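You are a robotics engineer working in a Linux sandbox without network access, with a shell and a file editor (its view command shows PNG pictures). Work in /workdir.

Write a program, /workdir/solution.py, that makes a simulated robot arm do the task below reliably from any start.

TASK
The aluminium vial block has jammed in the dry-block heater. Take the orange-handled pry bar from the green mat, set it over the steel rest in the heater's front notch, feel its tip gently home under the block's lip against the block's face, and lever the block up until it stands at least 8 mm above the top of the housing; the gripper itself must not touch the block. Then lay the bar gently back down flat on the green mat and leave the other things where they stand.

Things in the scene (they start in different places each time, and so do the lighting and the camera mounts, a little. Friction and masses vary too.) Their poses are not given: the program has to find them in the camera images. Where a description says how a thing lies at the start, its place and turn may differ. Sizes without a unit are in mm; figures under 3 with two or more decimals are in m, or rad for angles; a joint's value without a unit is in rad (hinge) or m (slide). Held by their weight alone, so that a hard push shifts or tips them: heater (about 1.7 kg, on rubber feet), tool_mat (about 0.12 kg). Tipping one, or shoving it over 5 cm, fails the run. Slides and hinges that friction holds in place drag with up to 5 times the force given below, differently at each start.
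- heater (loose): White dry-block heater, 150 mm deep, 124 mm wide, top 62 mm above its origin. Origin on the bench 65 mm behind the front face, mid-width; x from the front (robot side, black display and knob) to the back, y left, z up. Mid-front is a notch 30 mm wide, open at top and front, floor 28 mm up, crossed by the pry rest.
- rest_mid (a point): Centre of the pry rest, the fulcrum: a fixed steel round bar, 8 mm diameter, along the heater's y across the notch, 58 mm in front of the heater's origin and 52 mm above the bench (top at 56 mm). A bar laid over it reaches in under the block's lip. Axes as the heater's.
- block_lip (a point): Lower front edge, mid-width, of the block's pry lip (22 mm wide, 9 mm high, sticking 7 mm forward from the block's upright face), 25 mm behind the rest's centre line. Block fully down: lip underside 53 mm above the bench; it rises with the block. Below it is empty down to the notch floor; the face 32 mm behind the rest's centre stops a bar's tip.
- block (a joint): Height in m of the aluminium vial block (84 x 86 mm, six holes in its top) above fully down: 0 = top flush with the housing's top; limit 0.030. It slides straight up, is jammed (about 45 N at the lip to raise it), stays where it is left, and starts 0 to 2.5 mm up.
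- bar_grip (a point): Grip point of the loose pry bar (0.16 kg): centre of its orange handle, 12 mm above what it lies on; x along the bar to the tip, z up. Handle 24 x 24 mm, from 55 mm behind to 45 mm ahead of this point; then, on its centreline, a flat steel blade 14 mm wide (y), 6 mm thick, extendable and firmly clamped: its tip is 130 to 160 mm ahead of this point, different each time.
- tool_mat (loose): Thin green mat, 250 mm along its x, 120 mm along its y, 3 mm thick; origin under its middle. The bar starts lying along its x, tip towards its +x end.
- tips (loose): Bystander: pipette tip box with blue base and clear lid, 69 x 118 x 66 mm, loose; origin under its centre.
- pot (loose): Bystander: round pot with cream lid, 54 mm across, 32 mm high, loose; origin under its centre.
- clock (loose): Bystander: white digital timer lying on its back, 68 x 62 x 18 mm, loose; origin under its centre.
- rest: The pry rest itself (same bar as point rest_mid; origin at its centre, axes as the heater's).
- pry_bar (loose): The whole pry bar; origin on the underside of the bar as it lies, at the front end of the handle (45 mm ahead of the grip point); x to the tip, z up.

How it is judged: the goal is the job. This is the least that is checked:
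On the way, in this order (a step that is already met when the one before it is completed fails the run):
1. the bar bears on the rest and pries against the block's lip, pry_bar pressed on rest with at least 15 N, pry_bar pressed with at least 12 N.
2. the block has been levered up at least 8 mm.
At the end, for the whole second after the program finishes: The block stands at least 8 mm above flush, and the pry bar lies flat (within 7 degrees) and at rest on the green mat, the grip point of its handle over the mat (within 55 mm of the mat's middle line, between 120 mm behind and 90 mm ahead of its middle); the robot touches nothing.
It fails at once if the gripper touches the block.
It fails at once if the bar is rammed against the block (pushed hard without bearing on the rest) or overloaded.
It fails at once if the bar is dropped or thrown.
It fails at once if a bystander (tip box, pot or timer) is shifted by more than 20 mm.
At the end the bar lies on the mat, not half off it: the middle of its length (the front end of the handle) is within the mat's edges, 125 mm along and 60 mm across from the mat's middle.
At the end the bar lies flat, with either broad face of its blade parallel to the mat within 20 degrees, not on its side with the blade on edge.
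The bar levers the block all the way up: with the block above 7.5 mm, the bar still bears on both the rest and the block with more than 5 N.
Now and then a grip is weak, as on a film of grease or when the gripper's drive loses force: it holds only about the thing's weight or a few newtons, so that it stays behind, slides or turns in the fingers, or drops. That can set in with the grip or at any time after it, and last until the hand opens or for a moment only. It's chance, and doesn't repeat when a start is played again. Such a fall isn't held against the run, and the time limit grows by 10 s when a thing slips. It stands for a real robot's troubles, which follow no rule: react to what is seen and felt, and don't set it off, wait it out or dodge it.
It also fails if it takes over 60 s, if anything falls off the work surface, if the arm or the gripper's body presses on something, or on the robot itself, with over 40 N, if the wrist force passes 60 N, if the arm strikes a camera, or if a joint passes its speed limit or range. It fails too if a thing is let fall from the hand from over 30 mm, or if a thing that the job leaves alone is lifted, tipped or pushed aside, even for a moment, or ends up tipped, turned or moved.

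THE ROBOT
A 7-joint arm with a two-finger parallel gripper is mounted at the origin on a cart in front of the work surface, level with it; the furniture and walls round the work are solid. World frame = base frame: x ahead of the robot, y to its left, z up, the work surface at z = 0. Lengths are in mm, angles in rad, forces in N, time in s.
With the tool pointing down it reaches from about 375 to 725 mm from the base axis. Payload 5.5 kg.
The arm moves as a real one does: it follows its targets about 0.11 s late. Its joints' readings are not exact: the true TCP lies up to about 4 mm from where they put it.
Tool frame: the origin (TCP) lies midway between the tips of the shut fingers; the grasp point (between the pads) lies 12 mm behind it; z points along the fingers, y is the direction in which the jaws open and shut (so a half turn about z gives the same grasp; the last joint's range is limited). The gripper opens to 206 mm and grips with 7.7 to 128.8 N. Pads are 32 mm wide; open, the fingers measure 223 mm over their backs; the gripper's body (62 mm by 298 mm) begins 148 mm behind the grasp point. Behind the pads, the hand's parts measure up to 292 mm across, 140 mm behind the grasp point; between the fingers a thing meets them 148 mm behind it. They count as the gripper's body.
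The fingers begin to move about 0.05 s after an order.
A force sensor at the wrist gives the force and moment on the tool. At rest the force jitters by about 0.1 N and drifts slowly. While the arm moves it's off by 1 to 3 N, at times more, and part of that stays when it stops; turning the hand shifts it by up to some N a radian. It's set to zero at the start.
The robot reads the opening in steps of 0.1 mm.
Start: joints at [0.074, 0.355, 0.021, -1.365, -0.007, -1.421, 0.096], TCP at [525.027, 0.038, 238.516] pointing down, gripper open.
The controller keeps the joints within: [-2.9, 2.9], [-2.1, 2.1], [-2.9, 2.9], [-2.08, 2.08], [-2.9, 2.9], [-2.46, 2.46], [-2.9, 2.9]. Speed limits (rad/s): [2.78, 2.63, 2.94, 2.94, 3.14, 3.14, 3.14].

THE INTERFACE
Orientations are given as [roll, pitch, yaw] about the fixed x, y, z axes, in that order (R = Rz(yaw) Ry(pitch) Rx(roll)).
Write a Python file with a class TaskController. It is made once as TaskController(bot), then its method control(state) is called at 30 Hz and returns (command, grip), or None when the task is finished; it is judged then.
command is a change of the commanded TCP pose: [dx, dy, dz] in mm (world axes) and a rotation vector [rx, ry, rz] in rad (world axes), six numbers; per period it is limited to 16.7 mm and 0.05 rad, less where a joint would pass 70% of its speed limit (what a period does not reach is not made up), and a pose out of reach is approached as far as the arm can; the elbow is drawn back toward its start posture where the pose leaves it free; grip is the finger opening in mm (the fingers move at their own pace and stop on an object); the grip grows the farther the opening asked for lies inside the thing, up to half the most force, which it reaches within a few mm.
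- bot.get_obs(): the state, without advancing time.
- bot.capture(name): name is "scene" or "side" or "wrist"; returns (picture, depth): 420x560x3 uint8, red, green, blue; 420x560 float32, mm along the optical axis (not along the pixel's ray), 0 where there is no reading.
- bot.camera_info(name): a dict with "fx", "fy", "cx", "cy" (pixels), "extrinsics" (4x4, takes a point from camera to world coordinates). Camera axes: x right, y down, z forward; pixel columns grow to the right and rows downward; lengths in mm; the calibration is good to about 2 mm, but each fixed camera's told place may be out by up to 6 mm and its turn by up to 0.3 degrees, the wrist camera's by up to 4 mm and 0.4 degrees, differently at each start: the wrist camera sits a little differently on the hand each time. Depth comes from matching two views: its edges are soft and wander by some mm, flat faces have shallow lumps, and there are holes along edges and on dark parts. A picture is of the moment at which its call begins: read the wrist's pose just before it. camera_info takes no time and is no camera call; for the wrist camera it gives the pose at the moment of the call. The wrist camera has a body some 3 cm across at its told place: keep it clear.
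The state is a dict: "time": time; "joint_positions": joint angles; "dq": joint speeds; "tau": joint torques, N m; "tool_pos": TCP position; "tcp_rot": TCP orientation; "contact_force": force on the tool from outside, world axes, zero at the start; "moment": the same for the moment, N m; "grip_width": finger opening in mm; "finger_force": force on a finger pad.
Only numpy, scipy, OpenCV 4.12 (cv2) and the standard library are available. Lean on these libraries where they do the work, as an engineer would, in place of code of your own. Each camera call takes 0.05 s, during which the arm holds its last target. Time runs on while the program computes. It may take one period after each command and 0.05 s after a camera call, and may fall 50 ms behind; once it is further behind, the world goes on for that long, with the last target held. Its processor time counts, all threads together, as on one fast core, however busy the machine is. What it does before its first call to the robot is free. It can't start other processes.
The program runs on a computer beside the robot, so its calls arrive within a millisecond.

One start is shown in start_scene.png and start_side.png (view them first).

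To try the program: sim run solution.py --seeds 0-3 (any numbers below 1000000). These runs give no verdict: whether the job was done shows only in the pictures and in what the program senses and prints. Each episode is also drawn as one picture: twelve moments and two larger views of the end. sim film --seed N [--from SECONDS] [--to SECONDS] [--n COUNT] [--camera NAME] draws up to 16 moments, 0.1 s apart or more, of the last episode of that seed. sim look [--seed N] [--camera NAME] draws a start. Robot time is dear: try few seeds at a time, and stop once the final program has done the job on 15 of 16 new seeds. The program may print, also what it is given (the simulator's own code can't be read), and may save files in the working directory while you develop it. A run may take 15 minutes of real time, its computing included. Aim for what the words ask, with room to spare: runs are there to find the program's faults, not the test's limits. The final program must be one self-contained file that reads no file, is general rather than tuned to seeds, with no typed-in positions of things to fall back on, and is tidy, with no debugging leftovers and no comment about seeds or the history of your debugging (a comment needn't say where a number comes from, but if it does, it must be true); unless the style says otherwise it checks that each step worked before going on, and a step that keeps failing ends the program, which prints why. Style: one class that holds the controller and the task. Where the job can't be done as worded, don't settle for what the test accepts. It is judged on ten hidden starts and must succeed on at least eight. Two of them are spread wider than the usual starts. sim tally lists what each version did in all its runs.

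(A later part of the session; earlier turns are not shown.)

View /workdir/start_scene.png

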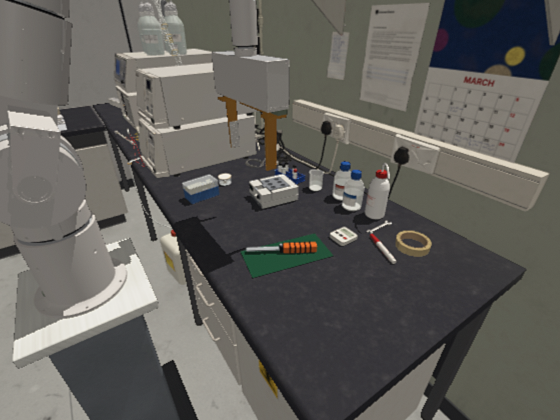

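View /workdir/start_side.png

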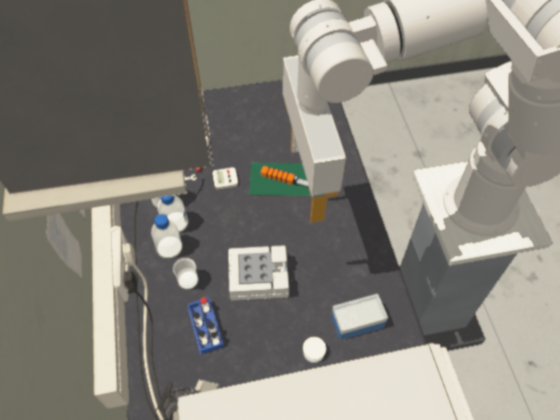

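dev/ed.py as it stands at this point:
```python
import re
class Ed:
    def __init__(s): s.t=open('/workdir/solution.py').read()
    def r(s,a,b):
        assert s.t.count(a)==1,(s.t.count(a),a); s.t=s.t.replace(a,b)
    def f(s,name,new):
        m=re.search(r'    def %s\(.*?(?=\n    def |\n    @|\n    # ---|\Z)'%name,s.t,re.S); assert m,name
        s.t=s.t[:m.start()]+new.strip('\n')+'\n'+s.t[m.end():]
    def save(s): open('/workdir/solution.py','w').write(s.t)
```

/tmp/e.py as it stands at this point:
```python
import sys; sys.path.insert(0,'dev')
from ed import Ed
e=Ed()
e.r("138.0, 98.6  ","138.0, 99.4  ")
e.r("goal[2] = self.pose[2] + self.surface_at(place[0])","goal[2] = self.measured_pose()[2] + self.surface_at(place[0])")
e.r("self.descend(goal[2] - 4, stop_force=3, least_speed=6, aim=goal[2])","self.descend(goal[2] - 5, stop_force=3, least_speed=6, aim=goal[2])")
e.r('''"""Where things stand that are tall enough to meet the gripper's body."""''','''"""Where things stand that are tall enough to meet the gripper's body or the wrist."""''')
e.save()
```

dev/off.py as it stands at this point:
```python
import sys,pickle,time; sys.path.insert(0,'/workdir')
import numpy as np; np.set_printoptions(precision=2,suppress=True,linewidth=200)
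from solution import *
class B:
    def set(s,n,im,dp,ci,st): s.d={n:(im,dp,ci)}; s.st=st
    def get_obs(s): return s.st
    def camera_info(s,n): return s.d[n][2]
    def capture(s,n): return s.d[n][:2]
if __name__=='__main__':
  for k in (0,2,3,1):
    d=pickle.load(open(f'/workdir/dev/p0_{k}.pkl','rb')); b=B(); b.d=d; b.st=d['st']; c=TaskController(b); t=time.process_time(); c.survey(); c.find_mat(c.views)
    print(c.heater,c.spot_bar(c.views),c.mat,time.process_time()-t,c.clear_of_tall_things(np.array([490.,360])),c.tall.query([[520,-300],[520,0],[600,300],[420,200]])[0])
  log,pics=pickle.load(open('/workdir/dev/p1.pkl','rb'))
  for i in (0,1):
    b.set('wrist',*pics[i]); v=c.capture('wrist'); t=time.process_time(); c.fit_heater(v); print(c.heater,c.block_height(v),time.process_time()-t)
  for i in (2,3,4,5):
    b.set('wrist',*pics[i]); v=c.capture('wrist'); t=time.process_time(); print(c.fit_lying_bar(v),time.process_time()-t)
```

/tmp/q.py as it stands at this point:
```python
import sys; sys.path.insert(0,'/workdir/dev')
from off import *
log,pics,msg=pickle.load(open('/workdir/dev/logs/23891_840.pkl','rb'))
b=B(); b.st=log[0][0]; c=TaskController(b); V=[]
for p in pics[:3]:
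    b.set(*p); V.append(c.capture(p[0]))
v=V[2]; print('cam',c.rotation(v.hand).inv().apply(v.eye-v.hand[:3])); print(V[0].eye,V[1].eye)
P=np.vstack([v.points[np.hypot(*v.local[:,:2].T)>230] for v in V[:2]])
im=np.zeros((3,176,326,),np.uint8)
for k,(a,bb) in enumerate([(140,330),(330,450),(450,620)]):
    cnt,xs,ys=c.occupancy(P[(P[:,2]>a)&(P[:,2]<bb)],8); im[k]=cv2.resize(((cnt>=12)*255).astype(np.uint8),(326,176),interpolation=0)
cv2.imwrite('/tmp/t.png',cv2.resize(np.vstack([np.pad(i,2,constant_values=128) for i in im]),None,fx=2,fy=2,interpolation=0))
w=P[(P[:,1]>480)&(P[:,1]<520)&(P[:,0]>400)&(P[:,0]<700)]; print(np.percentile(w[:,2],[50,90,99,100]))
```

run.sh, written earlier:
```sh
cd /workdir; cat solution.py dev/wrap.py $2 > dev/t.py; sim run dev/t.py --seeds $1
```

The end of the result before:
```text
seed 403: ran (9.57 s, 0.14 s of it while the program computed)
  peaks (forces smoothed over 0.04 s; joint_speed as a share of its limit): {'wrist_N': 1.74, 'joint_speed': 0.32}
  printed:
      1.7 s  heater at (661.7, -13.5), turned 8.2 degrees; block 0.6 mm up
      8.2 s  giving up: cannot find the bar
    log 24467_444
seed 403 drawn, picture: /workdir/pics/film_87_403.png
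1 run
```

```bash
cd /workdir && cat > /tmp/e.py <<'E'
import sys; sys.path.insert(0,'dev')
from ed import Ed
e=Ed()
e.r("""        seen = self.along_rays(local, eye, level) - [grip_x + bar.length, bar.blade_y, 0]
        bar.tip_seen = np.sum((seen[:, 0] > 5) & (abs(seen[:, 1]) < 7)) > 20
        return bar
""","""        return bar

    @staticmethod
    def tip_seen(view, bar):
        \"\"\"True if the blade really ends there, and does not run out of the picture or behind a finger.\"\"\"
        beyond = bar.grip + Rotation.from_euler("ZY", [bar.yaw, bar.pitch]).apply([bar.length + 10, 0, 0])
        x, y, z = view.lens @ (beyond - view.eye)
        pixel = np.array([x, y]) / z
        in_front = np.linalg.norm(view.pixels[view.local[:, 2] > -15] - pixel, axis=1) < 8
        return (pixel > 0).all() and (pixel < view.size).all() and not in_front.any()
""")
e.r("not (bar.tip_seen and 126","not (self.tip_seen(view, bar) and 126")
e.r("""        view = SimpleNamespace(
            points=points, pixels=np.c_[cols, rows], eye=eye, hand=hand,
""","""        lens = [[info["fx"], 0, info["cx"]], [0, info["fy"], info["cy"]], [0, 0, 1]] @ extrinsics[:3, :3].T
        view = SimpleNamespace(
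            points=points, pixels=np.c_[cols, rows], size=depth.shape[::-1], lens=lens, eye=eye, hand=hand,
""")
e.f('reach_down','''    def reach_down(self, grasp, feel):
        """Bring the open fingers down on either side of the handle. With `feel`, go on until
        a fingertip touches something, and then draw back just clear of it."""
        yield from self.go_to(grasp + 28 * UP, pause=0.1)
        touched = yield from self.descend(grasp[2] - 0.5, stop_force=8, least_speed=10)
        before = self.state["contact_force"][2]
        while feel and not touched and self.pose[2] > grasp[2] - 11:
            yield self.step(self.pose - 6 * DT * UP)
            touched = self.state["finger_force"] > FINGER_TOUCH or self.state["contact_force"][2] > before + 3
        if not touched:
            yield self.step(self.pose + UP)
            return
        # The joints stick on small moves, so ask for more until the fingertips have come free.
        for height in self.measured_pose()[2] + np.linspace(1.5, 7.5, 18):
            yield self.step(np.r_[self.pose[:2], height, self.pose[3:]])
            if self.state["finger_force"] < FINGER_TOUCH:
                break
        yield self.step(np.r_[self.pose[:2], self.measured_pose()[2] + 1.5, self.pose[3:]])
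        yield from self.wait(0.2)
''')
e.r("grasp[2] > bar.grip[2] - 4, lift=1.5)","grasp[2] > bar.grip[2] - 4)")
e.r("feel=True, lift=3)","feel=True)")
e.r("# for taking the handle by its ends\n","# for taking the handle by its ends\nFINGER_TOUCH = 0.3              # N on a pad\n")
e.save()
E
python3 /tmp/e.py; cat > /tmp/q.py <<'E'
import sys,glob; sys.path.insert(0,'/workdir/dev')
from off import *
for f in sorted(glob.glob('/workdir/dev/logs/*.pkl'))[-16:]:
    log,pics,msg=pickle.load(open(f,'rb'))
    b=B(); b.st=log[0][0]; c=TaskController(b); out=[]
    for p in pics[3:9]:
        if p[0]!='wrist' or p[4]['grip_width']<40: continue
        b.set(*p); v=c.capture('wrist'); bar=c.fit_loose_bar(v)
        out.append('%.1f: '%p[4]['time']+('-' if bar is None else '%.1f %s'%(bar.length,c.tip_seen(v,bar))))
    print(f[-13:],out)
E
python3 /tmp/q.py; bash dev/run.sh 403,203,36
```

```text
23715_566.pkl ['1.7: -', '4.0: 142.0 True']
23716_567.pkl ['1.7: -', '3.8: 150.5 True', '10.2: 151.7 True']
23803_676.pkl ['1.7: -', '3.8: 150.8 True']
23804_675.pkl ['1.7: -', '4.5: 141.0 True']
23891_840.pkl ['1.7: -', '5.0: 151.4 True']
24138_974.pkl ['1.7: -', '5.0: 151.5 True', '17.1: 153.3 True']
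/24179_22.pkl ['1.7: -', '3.7: 142.5 True', '15.2: 142.2 True']
/24183_24.pkl ['1.7: -', '3.8: 151.2 True', '16.5: 150.6 True', '17.5: 150.2 True', '29.7: 150.4 True']
/24190_20.pkl ['1.7: -', '3.5: 142.6 True', '16.4: 143.1 True']
/24192_25.pkl ['1.7: -', '4.2: 152.2 False', '5.3: 151.2 True', '17.0: 149.1 False', '18.2: 150.4 True', '29.6: 151.8 True']
24283_163.pkl ['1.7: -', '3.7: 150.4 True', '15.4: 150.9 True']
24287_164.pkl ['1.7: -', '5.0: 151.4 True', '16.5: 152.6 True']
24292_165.pkl ['1.7: -', '4.2: 152.2 False', '5.3: 151.2 True', '16.2: 152.0 True']
24335_234.pkl ['1.7: -', '3.7: 142.6 True', '17.6: 142.4 True']
24385_301.pkl ['1.7: -', '3.7: 142.5 True', '14.7: 143.2 True']
24467_444.pkl ['1.7: -', '4.9: 145.1 True', '6.2: 143.4 True', '7.2: 142.7 True', '8.2: 142.3 True']
seed 403: ran (34.92 s, 0.42 s of it while the program computed)
  peaks (forces smoothed over 0.04 s; joint_speed as a share of its limit): {'wrist_N': 14.65, 'joint_speed': 0.45}
  printed:
      1.7 s  heater at (661.7, -13.6), turned 8.1 degrees; block 0.6 mm up
      4.9 s  taking the bar
     17.5 s  tip home, -1.0 mm from where it was expected
     23.1 s  levered with up to 1.33 N m
     26.6 s  heater at (661.9, -14.2), turned 8.6 degrees; block 11.2 mm up
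          release ff 12.5 fz [-0.35  2.05  1.96  2.28 13.  ] v 3.9 clear 346
     33.4 s  done: block 11.2 mm up, bar flat on the mat
    log 24533_494
seed 203: ran (34.82 s, 0.45 s of it while the program computed)
  peaks (forces smoothed over 0.04 s; joint_speed as a share of its limit): {'wrist_N': 14.76, 'joint_speed': 0.24}
  printed:
      1.7 s  heater at (607.6, 89.3), turned 22.6 degrees; block 1.3 mm up
      3.9 s  taking the bar
     16.6 s  tip home, -1.4 mm from where it was expected
     22.6 s  levered with up to 1.43 N m
     26.2 s  heater at (608.1, 89.0), turned 22.6 degrees; block 11.5 mm up
          release ff 12.8 fz [0.78 2.22 2.3  2.41 7.86] v 3.8 clear 316
     33.3 s  done: block 11.5 mm up, bar flat on the mat
    log 24539_496
seed 36: ran (44.86 s, 0.59 s of it while the program computed)
  peaks (forces smoothed over 0.04 s; joint_speed as a share of its limit): {'wrist_N': 15.23, 'joint_speed': 0.34}
  printed:
      1.7 s  heater at (609.4, -80.1), turned -25.3 degrees; block 0.2 mm up
      3.7 s  moving the bar out to where the hand has room
          release ff 14.6 fz [-1.78 -1.62 -1.74 -2.18  1.96] v 7.3 clear 207
     14.3 s  taking the bar
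     26.6 s  tip home, -0.9 mm from where it was expected
     32.7 s  levered with up to 1.45 N m
     36.3 s  heater at (610.3, -81.5), turned -25.2 degrees; block 11.5 mm up
          release ff 12.9 fz [-1.48 -1.87 -1.73 -1.18  7.98] v 5.5 clear 15
     43.4 s  done: block 11.5 mm up, bar flat on the mat
    log 24538_497
seed 36 drawn, picture: /workdir/pics/film_90_36.png
seed 203 drawn, picture: /workdir/pics/film_90_203.png
seed 403 drawn, picture: /workdir/pics/film_90_403.png
3 run
```

```bash
cd /workdir && cat > dev/scr.py <<'E'

def _task(s):
    s.say=lambda t:None
    try:
        s.survey(); yield from s.inspect_heater(); bar=yield from s.find_bar()
        g,fit=s.plan_grasp(bar); out='t%.1f heater %s %.0f bar %s %.0f L%.0f mat %s %.0f '%(s.state['time'],s.heater.origin[:2].round(),s.heater.yaw/DEG,bar.grip.round(),bar.yaw/DEG,s.length,s.mat.centre,s.mat.yaw/DEG)
        if g is None:
            g,goal,pl=s.plan_moving_out(bar); out+='MOVE %.0f '%np.hypot(*(goal-g)[:2]); lean=max(LEANS,key=s.stroke_margin)
        else: lean=g[4]-bar.pitch; out+='lean %.0f fit %s reach %.0f '%(lean/DEG,fit,s.reach_margin(g))
        out+='stroke %.0f '%s.stroke_margin(lean)
        s.held=SimpleNamespace(grip=np.array([0,0,6.]),pitch=-lean); s.pose=np.r_[s.rest_centre()[:2]-70*s.heading(s.heater.yaw)[:2],125,s.heater.yaw,0,0]
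        pl=s.plan_laying(); p=s.landing_pose(*pl); out+='lay roll %.0f reach %.0f'%(pl[2]/DEG,s.reach_margin(p))
        print(out)
    except RuntimeError as e: print('FAIL',e)
TaskController.task=_task
E
cat solution.py dev/scr.py > dev/s.py; sim run dev/s.py --seeds 500-531 | grep -v "peaks\|printed\|drawn" | cut -c1-170 | sed 's/: ran.*//' | paste - -
```

```text
seed 500	    t4.8 heater [610.  29.] -14 bar [ 519. -199.   13.] 172 L156 mat [ 465. -190.] 10 lean 10 fit True reach 69 stroke 25 lay roll 0 reach 115
seed 501	    t3.2 heater [691.  77.] 17 bar [549. 257.  16.] -14 L143 mat [575. 255.] 10 lean -2 fit True reach 185 stroke 21 lay roll 0 reach 159
seed 502	    t3.2 heater [651.  42.] 17 bar [471. 153.  12.] 34 L151 mat [510. 175.] 14 lean 4 fit True reach 119 stroke 25 lay roll 0 reach 113
seed 503	    t3.5 heater [715. -52.] 0 bar [ 433. -268.   16.] -7 L146 mat [ 490. -270.] -6 lean -4 fit True reach 75 stroke 13 lay roll 0 reach 80
seed 504	    t3.5 heater [704.  10.] 3 bar [ 544. -284.   15.] 10 L148 mat [ 510. -320.] 18 lean -2 fit True reach 189 stroke 16 lay roll 0 reach 152
seed 505	    t3.8 heater [646. -85.] -14 bar [432. 304.  14.] -18 L152 mat [450. 315.] -10 lean 6 fit True reach 151 stroke 25 lay roll 0 reach 138
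seed 506	    t4.6 heater [704. -33.] -11 bar [623. 313.  18.] -145 L145 mat [565. 325.] -10 lean -4 fit True reach 70 stroke 16 lay roll 0 reach 182
seed 507	    t3.6 heater [672.  -8.] 9 bar [509. 264.  17.] 29 L144 mat [500. 265.] -10 lean 2 fit True reach 182 stroke 22 lay roll 0 reach 133
seed 508	    t5.1 heater [644. -18.] -24 bar [487. 199.  15.] -179 L147 mat [460. 195.] -2 lean 2 fit True reach 101 stroke 25 lay roll 0 reach 64
seed 509	    t4.6 heater [679. 122.] 8 bar [ 527. -380.   11.] -153 L130 mat [ 500. -365.] -10 lean -2 fit True reach 142 stroke 18 lay roll 0 reach 159
seed 510	    t4.0 heater [568. -25.] 20 bar [502. 325.  16.] 129 L147 mat [470. 330.] -18 lean 4 fit False reach 183 stroke -27 lay roll 0 reach 140
seed 511	    t4.1 heater [631. -98.] 17 bar [518. 240.  13.] -73 L146 mat [555. 235.] -18 lean 2 fit True reach 157 stroke 25 lay roll 0 reach 169
seed 512	    t4.3 heater [623.  -7.] 16 bar [ 463. -178.   17.] 142 L151 mat [ 460. -185.] 2 lean 8 fit True reach 28 stroke 25 lay roll 0 reach 100
seed 513	    t4.0 heater [629.  62.] 16 bar [569. 286.  15.] 131 L143 mat [550. 280.] 2 lean 6 fit True reach 173 stroke 25 lay roll 0 reach 178
seed 514	    t3.7 heater [600. 131.] 18 bar [ 457. -234.   14.] -29 L137 mat [ 470. -220.] 6 lean 8 fit True reach 170 stroke 25 lay roll 0 reach 127
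seed 515	    t3.4 heater [657.  53.] 21 bar [ 463. -199.   16.] -3 L143 mat [ 510. -220.] -6 lean 2 fit True reach 109 stroke 25 lay roll 0 reach 119
seed 516	    t4.9 heater [597.  47.] 4 bar [ 546. -349.   16.] 178 L129 mat [ 510. -370.] -2 lean 10 fit True reach 165 stroke 25 lay roll 0 reach 134
seed 517	    t3.6 heater [691.  11.] -20 bar [ 538. -293.   16.] -4 L144 mat [ 575. -305.] -10 lean -2 fit True reach 185 stroke 25 lay roll 0 reach 181
seed 518	    t3.5 heater [689.  85.] 15 bar [ 474. -204.   13.] 12 L136 mat [ 465. -235.] 2 lean -2 fit True reach 97 stroke 18 lay roll 0 reach 64
seed 519	    t3.8 heater [612. -97.] -20 bar [524. 339.  13.] -18 L139 mat [560. 310.] -18 lean 12 fit True reach 110 stroke 21 lay roll 0 reach 123
seed 520	    t3.5 heater [668. -25.] -20 bar [436. 249.  14.] 6 L148 mat [445. 245.] -10 lean 2 fit True reach 109 stroke 25 lay roll 0 reach 76
seed 521	    t4.8 heater [652.  33.] 10 bar [449. 242.  16.] -174 L144 mat [440. 255.] -14 lean 4 fit True reach 73 stroke 25 lay roll 0 reach 90
seed 522	    t3.8 heater [643.  25.] -18 bar [ 538. -362.   12.] 5 L148 mat [ 520. -355.] -14 lean 4 fit True reach 126 stroke 25 lay roll 0 reach 182
seed 523	    t4.8 heater [683. -52.] 2 bar [ 562. -330.   11.] -173 L134 mat [ 555. -310.] 10 lean -2 fit True reach 134 stroke 19 lay roll 0 reach 181
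seed 524	    t4.8 heater [668.  80.] 27 bar [439. 294.  13.] -154 L134 mat [440. 280.] 14 lean 0 fit True reach 121 stroke 25 lay roll 0 reach 75
seed 525	    t3.5 heater [676. -38.] -18 bar [539. 254.  13.] 17 L139 mat [565. 245.] -14 lean 0 fit True reach 185 stroke 25 lay roll 0 reach 171
seed 526	    t4.8 heater [663.  -6.] -1 bar [ 497. -213.   14.] 165 L145 mat [ 485. -230.] -2 lean 4 fit True reach 99 stroke 20 lay roll 0 reach 114
seed 527	    t4.4 heater [632.   6.] -18 bar [380. 263.  16.] 126 L152 mat [460. 265.] 6 lean 6 fit True reach 55 stroke 25 lay roll 0 reach 120
seed 528	    t4.7 heater [ 619. -116.] 2 bar [434. 193.  16.] 171 L144 mat [480. 205.] -2 lean 6 fit True reach 30 stroke 25 lay roll 0 reach 115
seed 529	    t4.4 heater [657. -79.] 2 bar [595. 175.  12.] -124 L156 mat [580. 180.] 2 lean 4 fit True reach 181 stroke 25 lay roll 0 reach 177
seed 530	    t3.7 heater [ 616. -104.] -1 bar [466. 241.  11.] -5 L131 mat [510. 235.] -10 lean 6 fit True reach 155 stroke 25 lay roll 0 reach 157
seed 531	    t3.7 heater [695.   8.] -15 bar [ 449. -267.   13.] -30 L155 mat [ 465. -275.] 2 lean -2 fit True reach 100 stroke 24 lay roll 0 reach 77
32 run
```

```bash
cd /workdir && md5sum solution.py; sim run solution.py --seeds 510,513,506
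```

```text
55aa1de78d571b08c7a5e5800cbe96f0  solution.py
seed 510: ran (45.04 s, 0.54 s of it while the program computed)
  peaks (forces smoothed over 0.04 s; joint_speed as a share of its limit): {'wrist_N': 17.01, 'joint_speed': 0.39}
  printed:
      1.7 s  heater at (567.7, -25.0), turned 20.3 degrees; block 2.3 mm up
      4.0 s  taking the bar
      7.5 s  putting the bar down for a fresh grip
     12.2 s  taking the bar
     26.5 s  tip home, +2.3 mm from where it was expected
     32.6 s  levered with up to 1.54 N m
     36.3 s  heater at (568.1, -25.1), turned 20.5 degrees; block 11.8 mm up
     43.6 s  done: block 11.8 mm up, bar flat on the mat
seed 513: ran (33.34 s, 0.44 s of it while the program computed)
  peaks (forces smoothed over 0.04 s; joint_speed as a share of its limit): {'wrist_N': 16.1, 'joint_speed': 0.39}
  printed:
      1.7 s  heater at (628.7, 62.0), turned 15.7 degrees; block 2.2 mm up
      4.0 s  taking the bar
     15.9 s  tip home, +0.9 mm from where it was expected
     21.7 s  levered with up to 1.48 N m
     25.4 s  heater at (629.7, 62.1), turned 15.5 degrees; block 11.8 mm up
     31.9 s  done: block 11.8 mm up, bar flat on the mat
seed 506: ran (34.53 s, 0.43 s of it while the program computed)
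  peaks (forces smoothed over 0.04 s; joint_speed as a share of its limit): {'wrist_N': 19.58, 'joint_speed': 0.48}
  printed:
      1.7 s  heater at (703.9, -33.1), turned -11.4 degrees; block 0.6 mm up
      4.6 s  taking the bar
     17.0 s  tip home, +2.9 mm from where it was expected
     22.9 s  levered with up to 1.55 N m
     26.3 s  heater at (705.0, -33.4), turned -11.7 degrees; block 11.8 mm up
     33.1 s  done: block 11.8 mm up, bar flat on the mat
seed 506 drawn, picture: /workdir/pics/film_125_506.png
seed 510 drawn, picture: /workdir/pics/film_125_510.png
seed 513 drawn, picture: /workdir/pics/film_125_513.png
3 run
```

```bash
cd /workdir && sim run solution.py --seeds 600-607 | grep -v "printed"
```

```text
seed 600: ran (34.44 s, 0.44 s of it while the program computed)
  peaks (forces smoothed over 0.04 s; joint_speed as a share of its limit): {'wrist_N': 16.26, 'joint_speed': 0.42}
      1.7 s  heater at (568.2, -131.5), turned 23.5 degrees; block 0.1 mm up
      4.4 s  taking the bar
     16.4 s  tip home, -1.8 mm from where it was expected
     22.3 s  levered with up to 1.29 N m
     25.9 s  heater at (568.0, -131.8), turned 23.7 degrees; block 10.5 mm up
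     33.0 s  done: block 10.5 mm up, bar flat on the mat
seed 601: ran (33.22 s, 0.42 s of it while the program computed)
  peaks (forces smoothed over 0.04 s; joint_speed as a share of its limit): {'wrist_N': 15.81, 'joint_speed': 0.36}
      1.7 s  heater at (594.4, 10.9), turned -4.5 degrees; block 2.0 mm up
      3.2 s  taking the bar
     15.9 s  tip home, +0.8 mm from where it was expected
     21.8 s  levered with up to 1.36 N m
     25.3 s  heater at (593.2, 10.7), turned -3.8 degrees; block 11.6 mm up
     31.8 s  done: block 11.6 mm up, bar flat on the mat
seed 602: ran (32.4 s, 0.43 s of it while the program computed)
  peaks (forces smoothed over 0.04 s; joint_speed as a share of its limit): {'wrist_N': 18.17, 'joint_speed': 0.34}
      1.7 s  heater at (693.9, 120.9), turned 9.6 degrees; block 1.0 mm up
      3.7 s  taking the bar
     14.8 s  tip home, -0.0 mm from where it was expected
     20.5 s  levered with up to 1.41 N m
     24.0 s  heater at (694.7, 122.0), turned 9.5 degrees; block 11.8 mm up
     30.9 s  done: block 11.8 mm up, bar flat on the mat
seed 603: ran (46.04 s, 0.56 s of it while the program computed)
  peaks (forces smoothed over 0.04 s; joint_speed as a share of its limit): {'wrist_N': 14.42, 'joint_speed': 0.45}
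      1.7 s  heater at (653.7, -48.1), turned -3.6 degrees; block 1.1 mm up
      4.9 s  moving the bar out to where the hand has room
     16.3 s  taking the bar
     29.0 s  tip home, +4.1 mm from where it was expected
     34.4 s  levered with up to 0.88 N m
     37.1 s  heater at (649.0, -47.1), turned -4.1 degrees; block 10.7 mm up
     44.6 s  done: block 10.7 mm up, bar flat on the mat
seed 604: ran (53.13 s, 0.5 s of it while the program computed)
  peaks (forces smoothed over 0.04 s; joint_speed as a share of its limit): {'wrist_N': 18.56, 'joint_speed': 0.53}
      1.7 s  heater at (681.2, 93.6), turned 42.2 degrees; block 2.2 mm up
      5.0 s  taking the bar
     16.1 s  the blade did not meet the rest
     17.5 s  weak grip (54 N): the bar turned 4 degrees and slid 2 mm
     17.8 s  putting the bar down for a fresh grip
     24.1 s  taking the bar
     34.8 s  tip home, -2.0 mm from where it was expected
     41.4 s  levered with up to 1.47 N m
     45.1 s  heater at (681.8, 94.0), turned 42.1 degrees; block 11.6 mm up
     51.7 s  done: block 11.6 mm up, bar flat on the mat
seed 605: ran (36.56 s, 0.42 s of it while the program computed)
  peaks (forces smoothed over 0.04 s; joint_speed as a share of its limit): {'wrist_N': 17.03, 'joint_speed': 0.52}
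      1.7 s  heater at (574.7, 103.8), turned 10.0 degrees; block 0.8 mm up
      5.2 s  taking the bar
     18.7 s  tip home, +2.4 mm from where it was expected
     24.5 s  levered with up to 1.51 N m
     28.0 s  heater at (574.5, 103.2), turned 9.6 degrees; block 11.8 mm up
     35.1 s  done: block 11.8 mm up, bar flat on the mat
seed 606: ran (44.88 s, 0.53 s of it while the program computed)
  peaks (forces smoothed over 0.04 s; joint_speed as a share of its limit): {'wrist_N': 15.24, 'joint_speed': 0.38}
      1.7 s  heater at (599.8, 16.6), turned -13.8 degrees; block 2.3 mm up
      3.5 s  moving the bar out to where the hand has room
     15.4 s  taking the bar
     26.7 s  tip home, +2.6 mm from where it was expected
     32.6 s  levered with up to 1.57 N m
     36.1 s  heater at (600.7, 15.9), turned -13.6 degrees; block 11.8 mm up
     43.4 s  done: block 11.8 mm up, bar flat on the mat
seed 607: ran (35.98 s, 0.42 s of it while the program computed)
  peaks (forces smoothed over 0.04 s; joint_speed as a share of its limit): {'wrist_N': 18.49, 'joint_speed': 0.3}
      1.7 s  heater at (532.1, 71.3), turned -9.4 degrees; block 1.4 mm up
      3.7 s  taking the bar
     17.2 s  tip home, +1.5 mm from where it was expected
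     23.6 s  levered with up to 1.58 N m
     27.6 s  heater at (534.6, 69.7), turned -8.9 degrees; block 11.7 mm up
     34.5 s  done: block 11.7 mm up, bar flat on the mat
seed 600 drawn, picture: /workdir/pics/film_133_600.png
seed 601 drawn, picture: /workdir/pics/film_133_601.png
seed 602 drawn, picture: /workdir/pics/film_133_602.png
seed 603 drawn, picture: /workdir/pics/film_133_603.png
seed 604 drawn, picture: /workdir/pics/film_133_604.png
seed 605 drawn, picture: /workdir/pics/film_133_605.png
seed 606 drawn, picture: /workdir/pics/film_133_606.png
seed 607 drawn, picture: /workdir/pics/film_133_607.png
8 run
```

```bash
cd /workdir && sim run solution.py --seeds 608-615 | grep -v "printed"
```

View /workdir/pics/film_133_603.png

View /workdir/pics/film_133_604.png

```text
seed 608: ran (32.09 s, 0.44 s of it while the program computed)
  peaks (forces smoothed over 0.04 s; joint_speed as a share of its limit): {'wrist_N': 14.88, 'joint_speed': 0.26}
      1.7 s  heater at (676.4, -3.9), turned -12.3 degrees; block 0.9 mm up
      3.6 s  taking the bar
     14.9 s  tip home, +2.1 mm from where it was expected
     20.6 s  levered with up to 1.41 N m
     23.9 s  heater at (677.2, -4.3), turned -12.3 degrees; block 11.8 mm up
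     30.6 s  done: block 11.8 mm up, bar flat on the mat
seed 609: ran (35.49 s, 0.42 s of it while the program computed)
  peaks (forces smoothed over 0.04 s; joint_speed as a share of its limit): {'wrist_N': 14.22, 'joint_speed': 0.43}
      1.7 s  heater at (647.4, 7.5), turned 9.8 degrees; block 1.6 mm up
      5.2 s  taking the bar
     18.2 s  tip home, +0.2 mm from where it was expected
     24.0 s  levered with up to 1.32 N m
     27.2 s  heater at (647.4, 7.7), turned 9.6 degrees; block 11.8 mm up
     34.0 s  done: block 11.8 mm up, bar flat on the mat
seed 610: ran (36.34 s, 0.44 s of it while the program computed)
  peaks (forces smoothed over 0.04 s; joint_speed as a share of its limit): {'wrist_N': 16.48, 'joint_speed': 0.31}
      1.7 s  heater at (552.7, 85.6), turned 12.6 degrees; block 1.2 mm up
      4.4 s  taking the bar
     17.9 s  tip home, +1.0 mm from where it was expected
     23.9 s  levered with up to 1.38 N m
     27.4 s  heater at (552.0, 85.3), turned 12.4 degrees; block 11.6 mm up
     34.9 s  done: block 11.6 mm up, bar flat on the mat
seed 611: ran (36.14 s, 0.41 s of it while the program computed)
  peaks (forces smoothed over 0.04 s; joint_speed as a share of its limit): {'wrist_N': 13.61, 'joint_speed': 0.68}
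      1.7 s  heater at (572.3, 21.8), turned -23.5 degrees; block 2.5 mm up
      5.0 s  taking the bar
     18.3 s  tip home, +0.9 mm from where it was expected
     24.3 s  levered with up to 1.39 N m
     28.0 s  heater at (573.2, 20.1), turned -23.2 degrees; block 11.6 mm up
     34.7 s  done: block 11.6 mm up, bar flat on the mat
seed 612: ran (50.49 s, 0.53 s of it while the program computed)
  peaks (forces smoothed over 0.04 s; joint_speed as a share of its limit): {'wrist_N': 16.73, 'joint_speed': 0.63}
      1.7 s  heater at (546.6, -97.0), turned -38.8 degrees; block 1.6 mm up
      5.2 s  moving the bar out to where the hand has room
     15.9 s  taking the bar
     32.0 s  tip home, -0.6 mm from where it was expected
     37.9 s  levered with up to 1.31 N m
     41.4 s  heater at (545.5, -97.1), turned -38.8 degrees; block 11.7 mm up
     49.0 s  done: block 11.7 mm up, bar flat on the mat
seed 613: ran (35.17 s, 0.42 s of it while the program computed)
  peaks (forces smoothed over 0.04 s; joint_speed as a share of its limit): {'wrist_N': 14.75, 'joint_speed': 0.42}
      1.7 s  heater at (687.9, 28.7), turned 4.6 degrees; block 1.3 mm up
      5.0 s  taking the bar
     17.3 s  tip home, -1.5 mm from where it was expected
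     23.0 s  levered with up to 1.22 N m
     26.5 s  heater at (687.0, 28.5), turned 4.4 degrees; block 11.2 mm up
     33.7 s  done: block 11.2 mm up, bar flat on the mat
seed 614: ran (63.9 s, 0.63 s of it while the program computed)
  peaks (forces smoothed over 0.04 s; joint_speed as a share of its limit): {'wrist_N': 19.5, 'joint_speed': 0.64}
      1.7 s  heater at (665.4, 91.8), turned -4.2 degrees; block 0.8 mm up
      4.8 s  moving the bar out to where the hand has room
     15.9 s  taking the bar
     26.7 s  the blade did not meet the rest
     28.1 s  weak grip (52 N): the bar turned 3 degrees and slid 2 mm
     28.4 s  putting the bar down for a fresh grip
     34.7 s  taking the bar
     45.3 s  tip home, +0.3 mm from where it was expected
     51.4 s  levered with up to 1.47 N m
     55.0 s  heater at (670.4, 92.2), turned -4.1 degrees; block 11.8 mm up
     62.4 s  done: block 11.8 mm up, bar flat on the mat
seed 615: ran (49.2 s, 0.53 s of it while the program computed)
  peaks (forces smoothed over 0.04 s; joint_speed as a share of its limit): {'wrist_N': 17.1, 'joint_speed': 0.47}
      1.7 s  heater at (584.1, -97.7), turned -35.5 degrees; block 2.2 mm up
      3.6 s  taking the bar
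     13.4 s  the blade did not meet the rest
     13.4 s  weak grip (23 N): the bar turned 5 degrees and slid 7 mm
     14.5 s  putting the bar down for a fresh grip
     20.5 s  taking the bar
     31.2 s  tip home, +1.0 mm from where it was expected
     37.3 s  levered with up to 1.51 N m
     40.8 s  heater at (583.4, -98.8), turned -35.4 degrees; block 11.8 mm up
     47.7 s  done: block 11.8 mm up, bar flat on the mat
seed 608 drawn, picture: /workdir/pics/film_141_608.png
seed 609 drawn, picture: /workdir/pics/film_141_609.png
seed 610 drawn, picture: /workdir/pics/film_141_610.png
seed 611 drawn, picture: /workdir/pics/film_141_611.png
seed 612 drawn, picture: /workdir/pics/film_141_612.png
seed 613 drawn, picture: /workdir/pics/film_141_613.png
seed 614 drawn, picture: /workdir/pics/film_141_614.png
seed 615 drawn, picture: /workdir/pics/film_141_615.png
8 run
```

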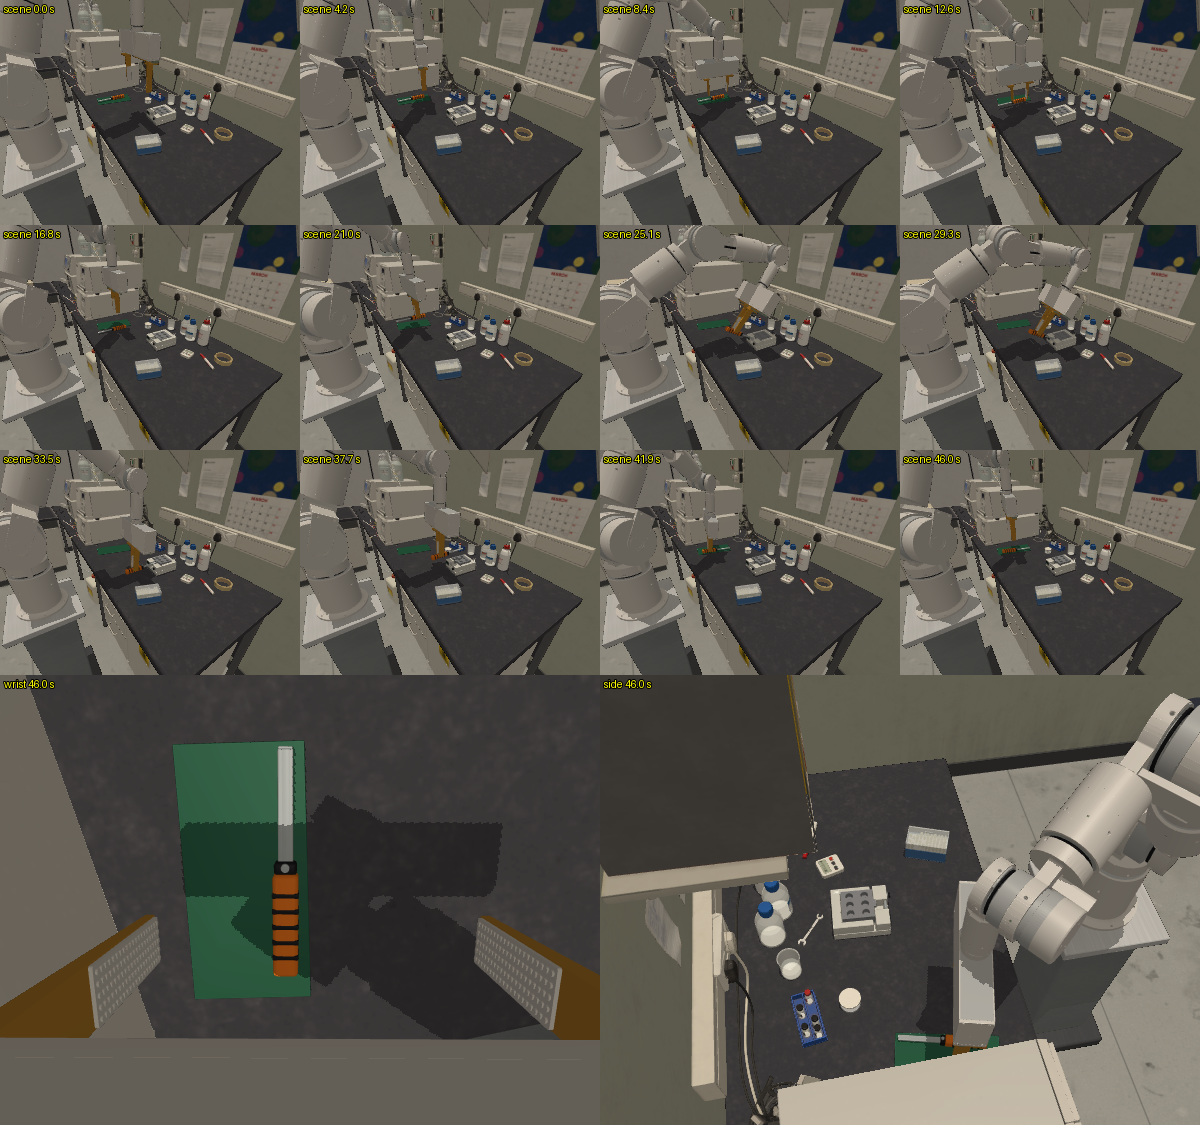

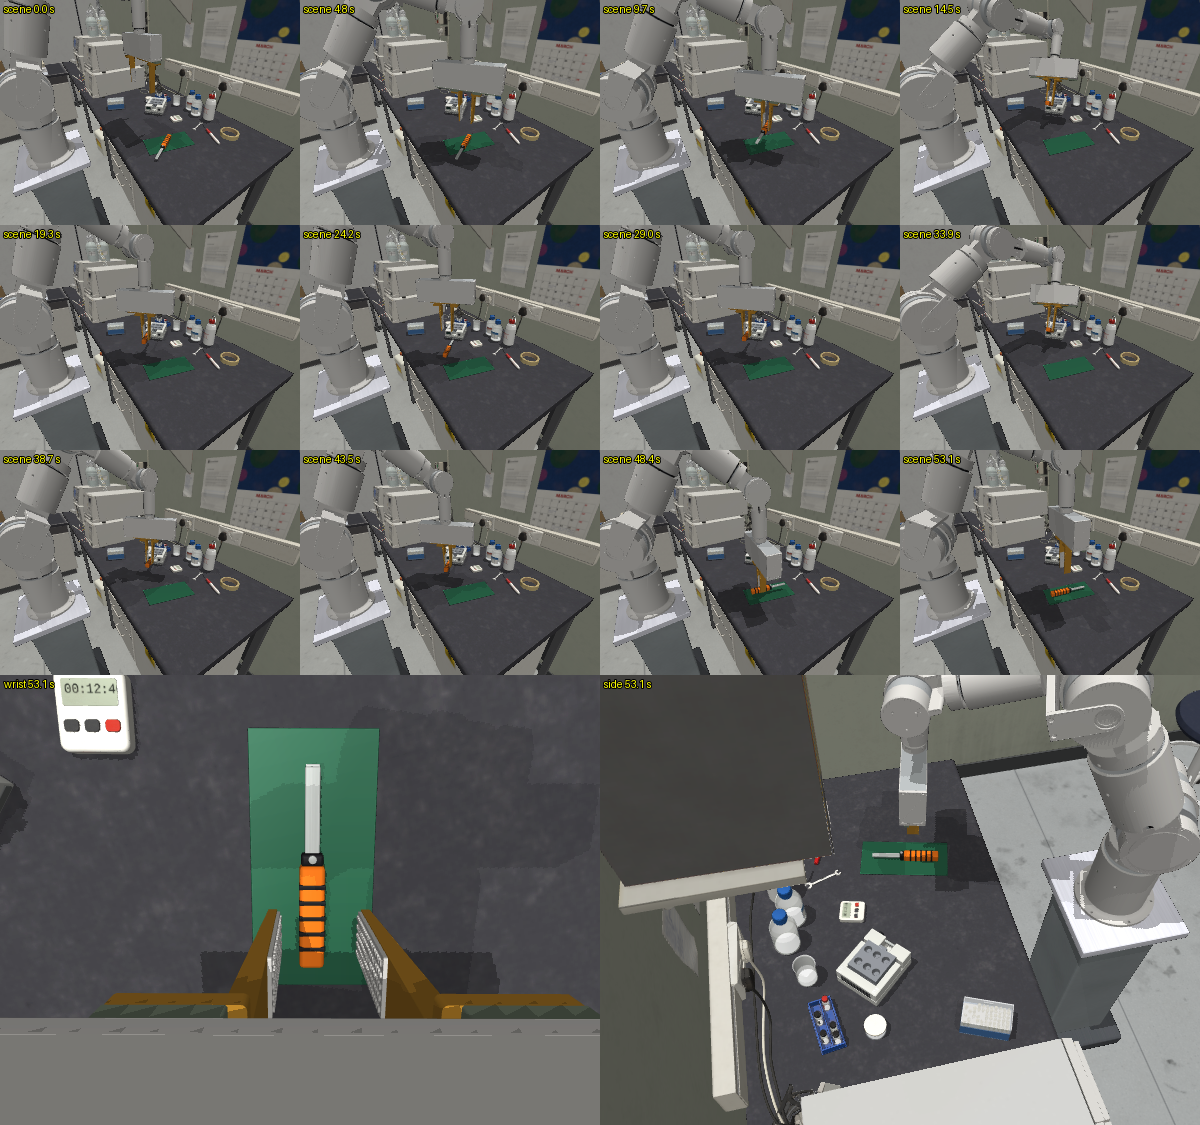

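```bash
cd /workdir && md5sum solution.py; grep -n -i "seed\|debug\|open(\|pickle\|TODO" solution.py; sim tally | tail -12
```

View /workdir/pics/film_141_614.png

```text
55aa1de78d571b08c7a5e5800cbe96f0  solution.py
version 25, solution.py: 6 runs, on seeds 300-305; peak wrist force 22 N, highest fall 0 mm, largest shift of a thing to be left alone 0 mm
version 26, dev/t.py: 1 runs, on seeds 300; peak wrist force 2 N, highest fall 0 mm, largest shift of a thing to be left alone 0 mm
version 27, dev/t.py: 1 runs, on seeds 300; peak wrist force 15 N, highest fall 0 mm, largest shift of a thing to be left alone 0 mm
version 28, dev/t.py: 5 runs, on seeds 15,36,50,55,300; peak wrist force 20 N, highest fall 0 mm, largest shift of a thing to be left alone 0 mm
version 29, dev/t.py: 3 runs, on seeds 50,55,300; peak wrist force 18 N, highest fall 0 mm, largest shift of a thing to be left alone 0 mm
version 30, dev/t.py: 1 runs, on seeds 36; peak wrist force 37 N, highest fall 0 mm, largest shift of a thing to be left alone 0 mm
version 31, dev/t.py: 1 runs, on seeds 36; peak wrist force 25 N, highest fall 0 mm, largest shift of a thing to be left alone 0 mm
version 32, solution.py: 6 runs, on seeds 400-405; peak wrist force 21 N, highest fall 0 mm, largest shift of a thing to be left alone 0 mm
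version 33, dev/t.py: 1 runs, on seeds 403; peak wrist force 2 N, highest fall 0 mm, largest shift of a thing to be left alone 0 mm
version 34, dev/t.py: 3 runs, on seeds 36,203,403; peak wrist force 15 N, highest fall 0 mm, largest shift of a thing to be left alone 0 mm
version 35, dev/s.py: 32 runs, on seeds 500-531; peak wrist force 3 N, highest fall 0 mm, largest shift of a thing to be left alone 0 mm
version 36, solution.py as it stands: 19 runs, on seeds 506,510,513,600-615; peak wrist force 20 N, highest fall 0 mm, largest shift of a thing to be left alone 0 mm
```

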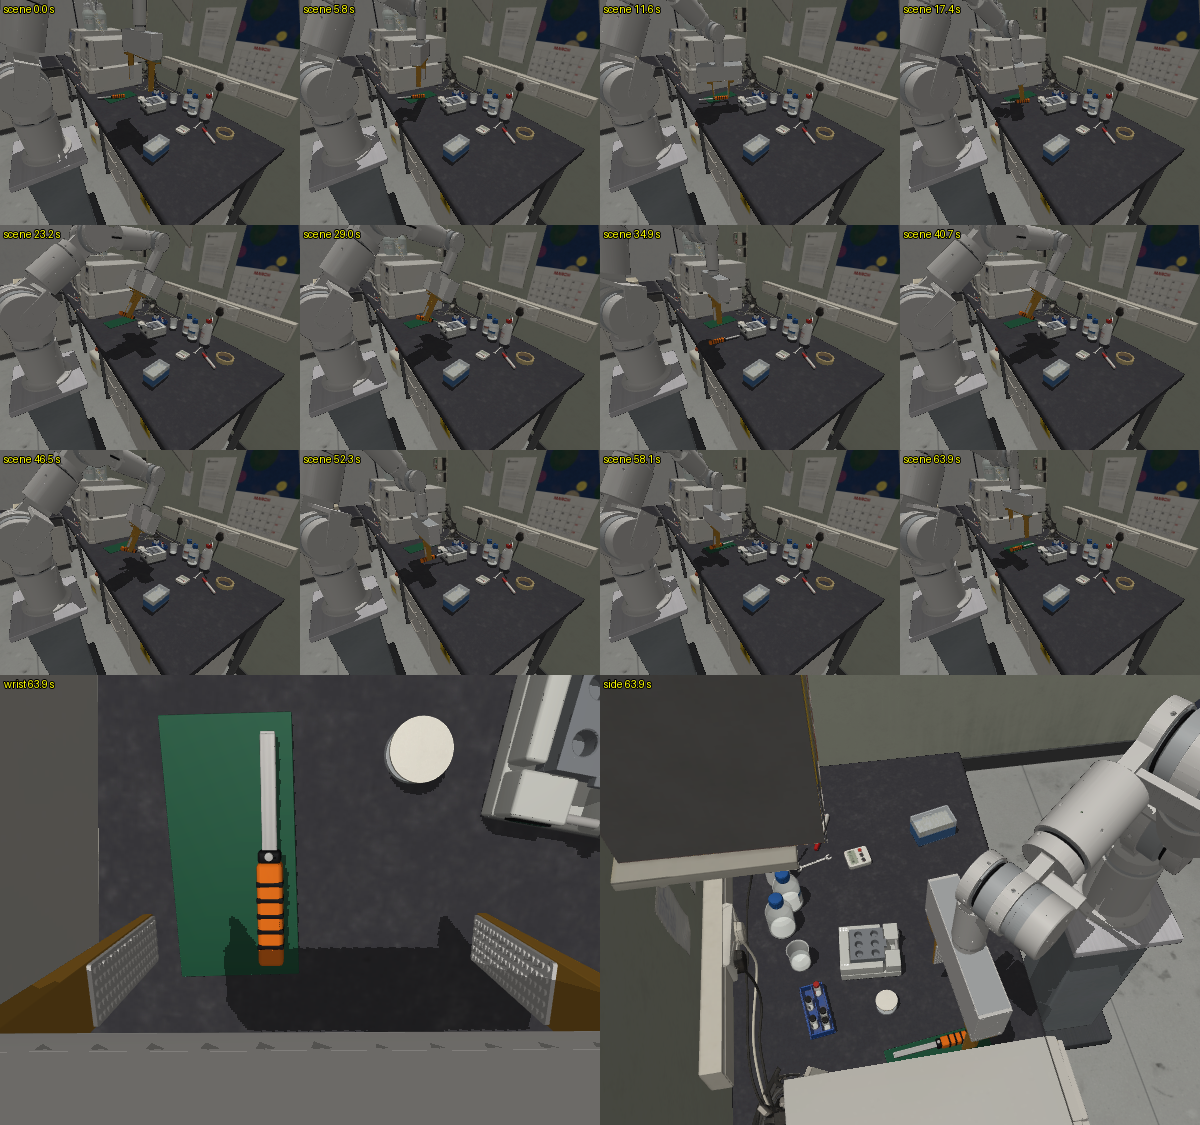

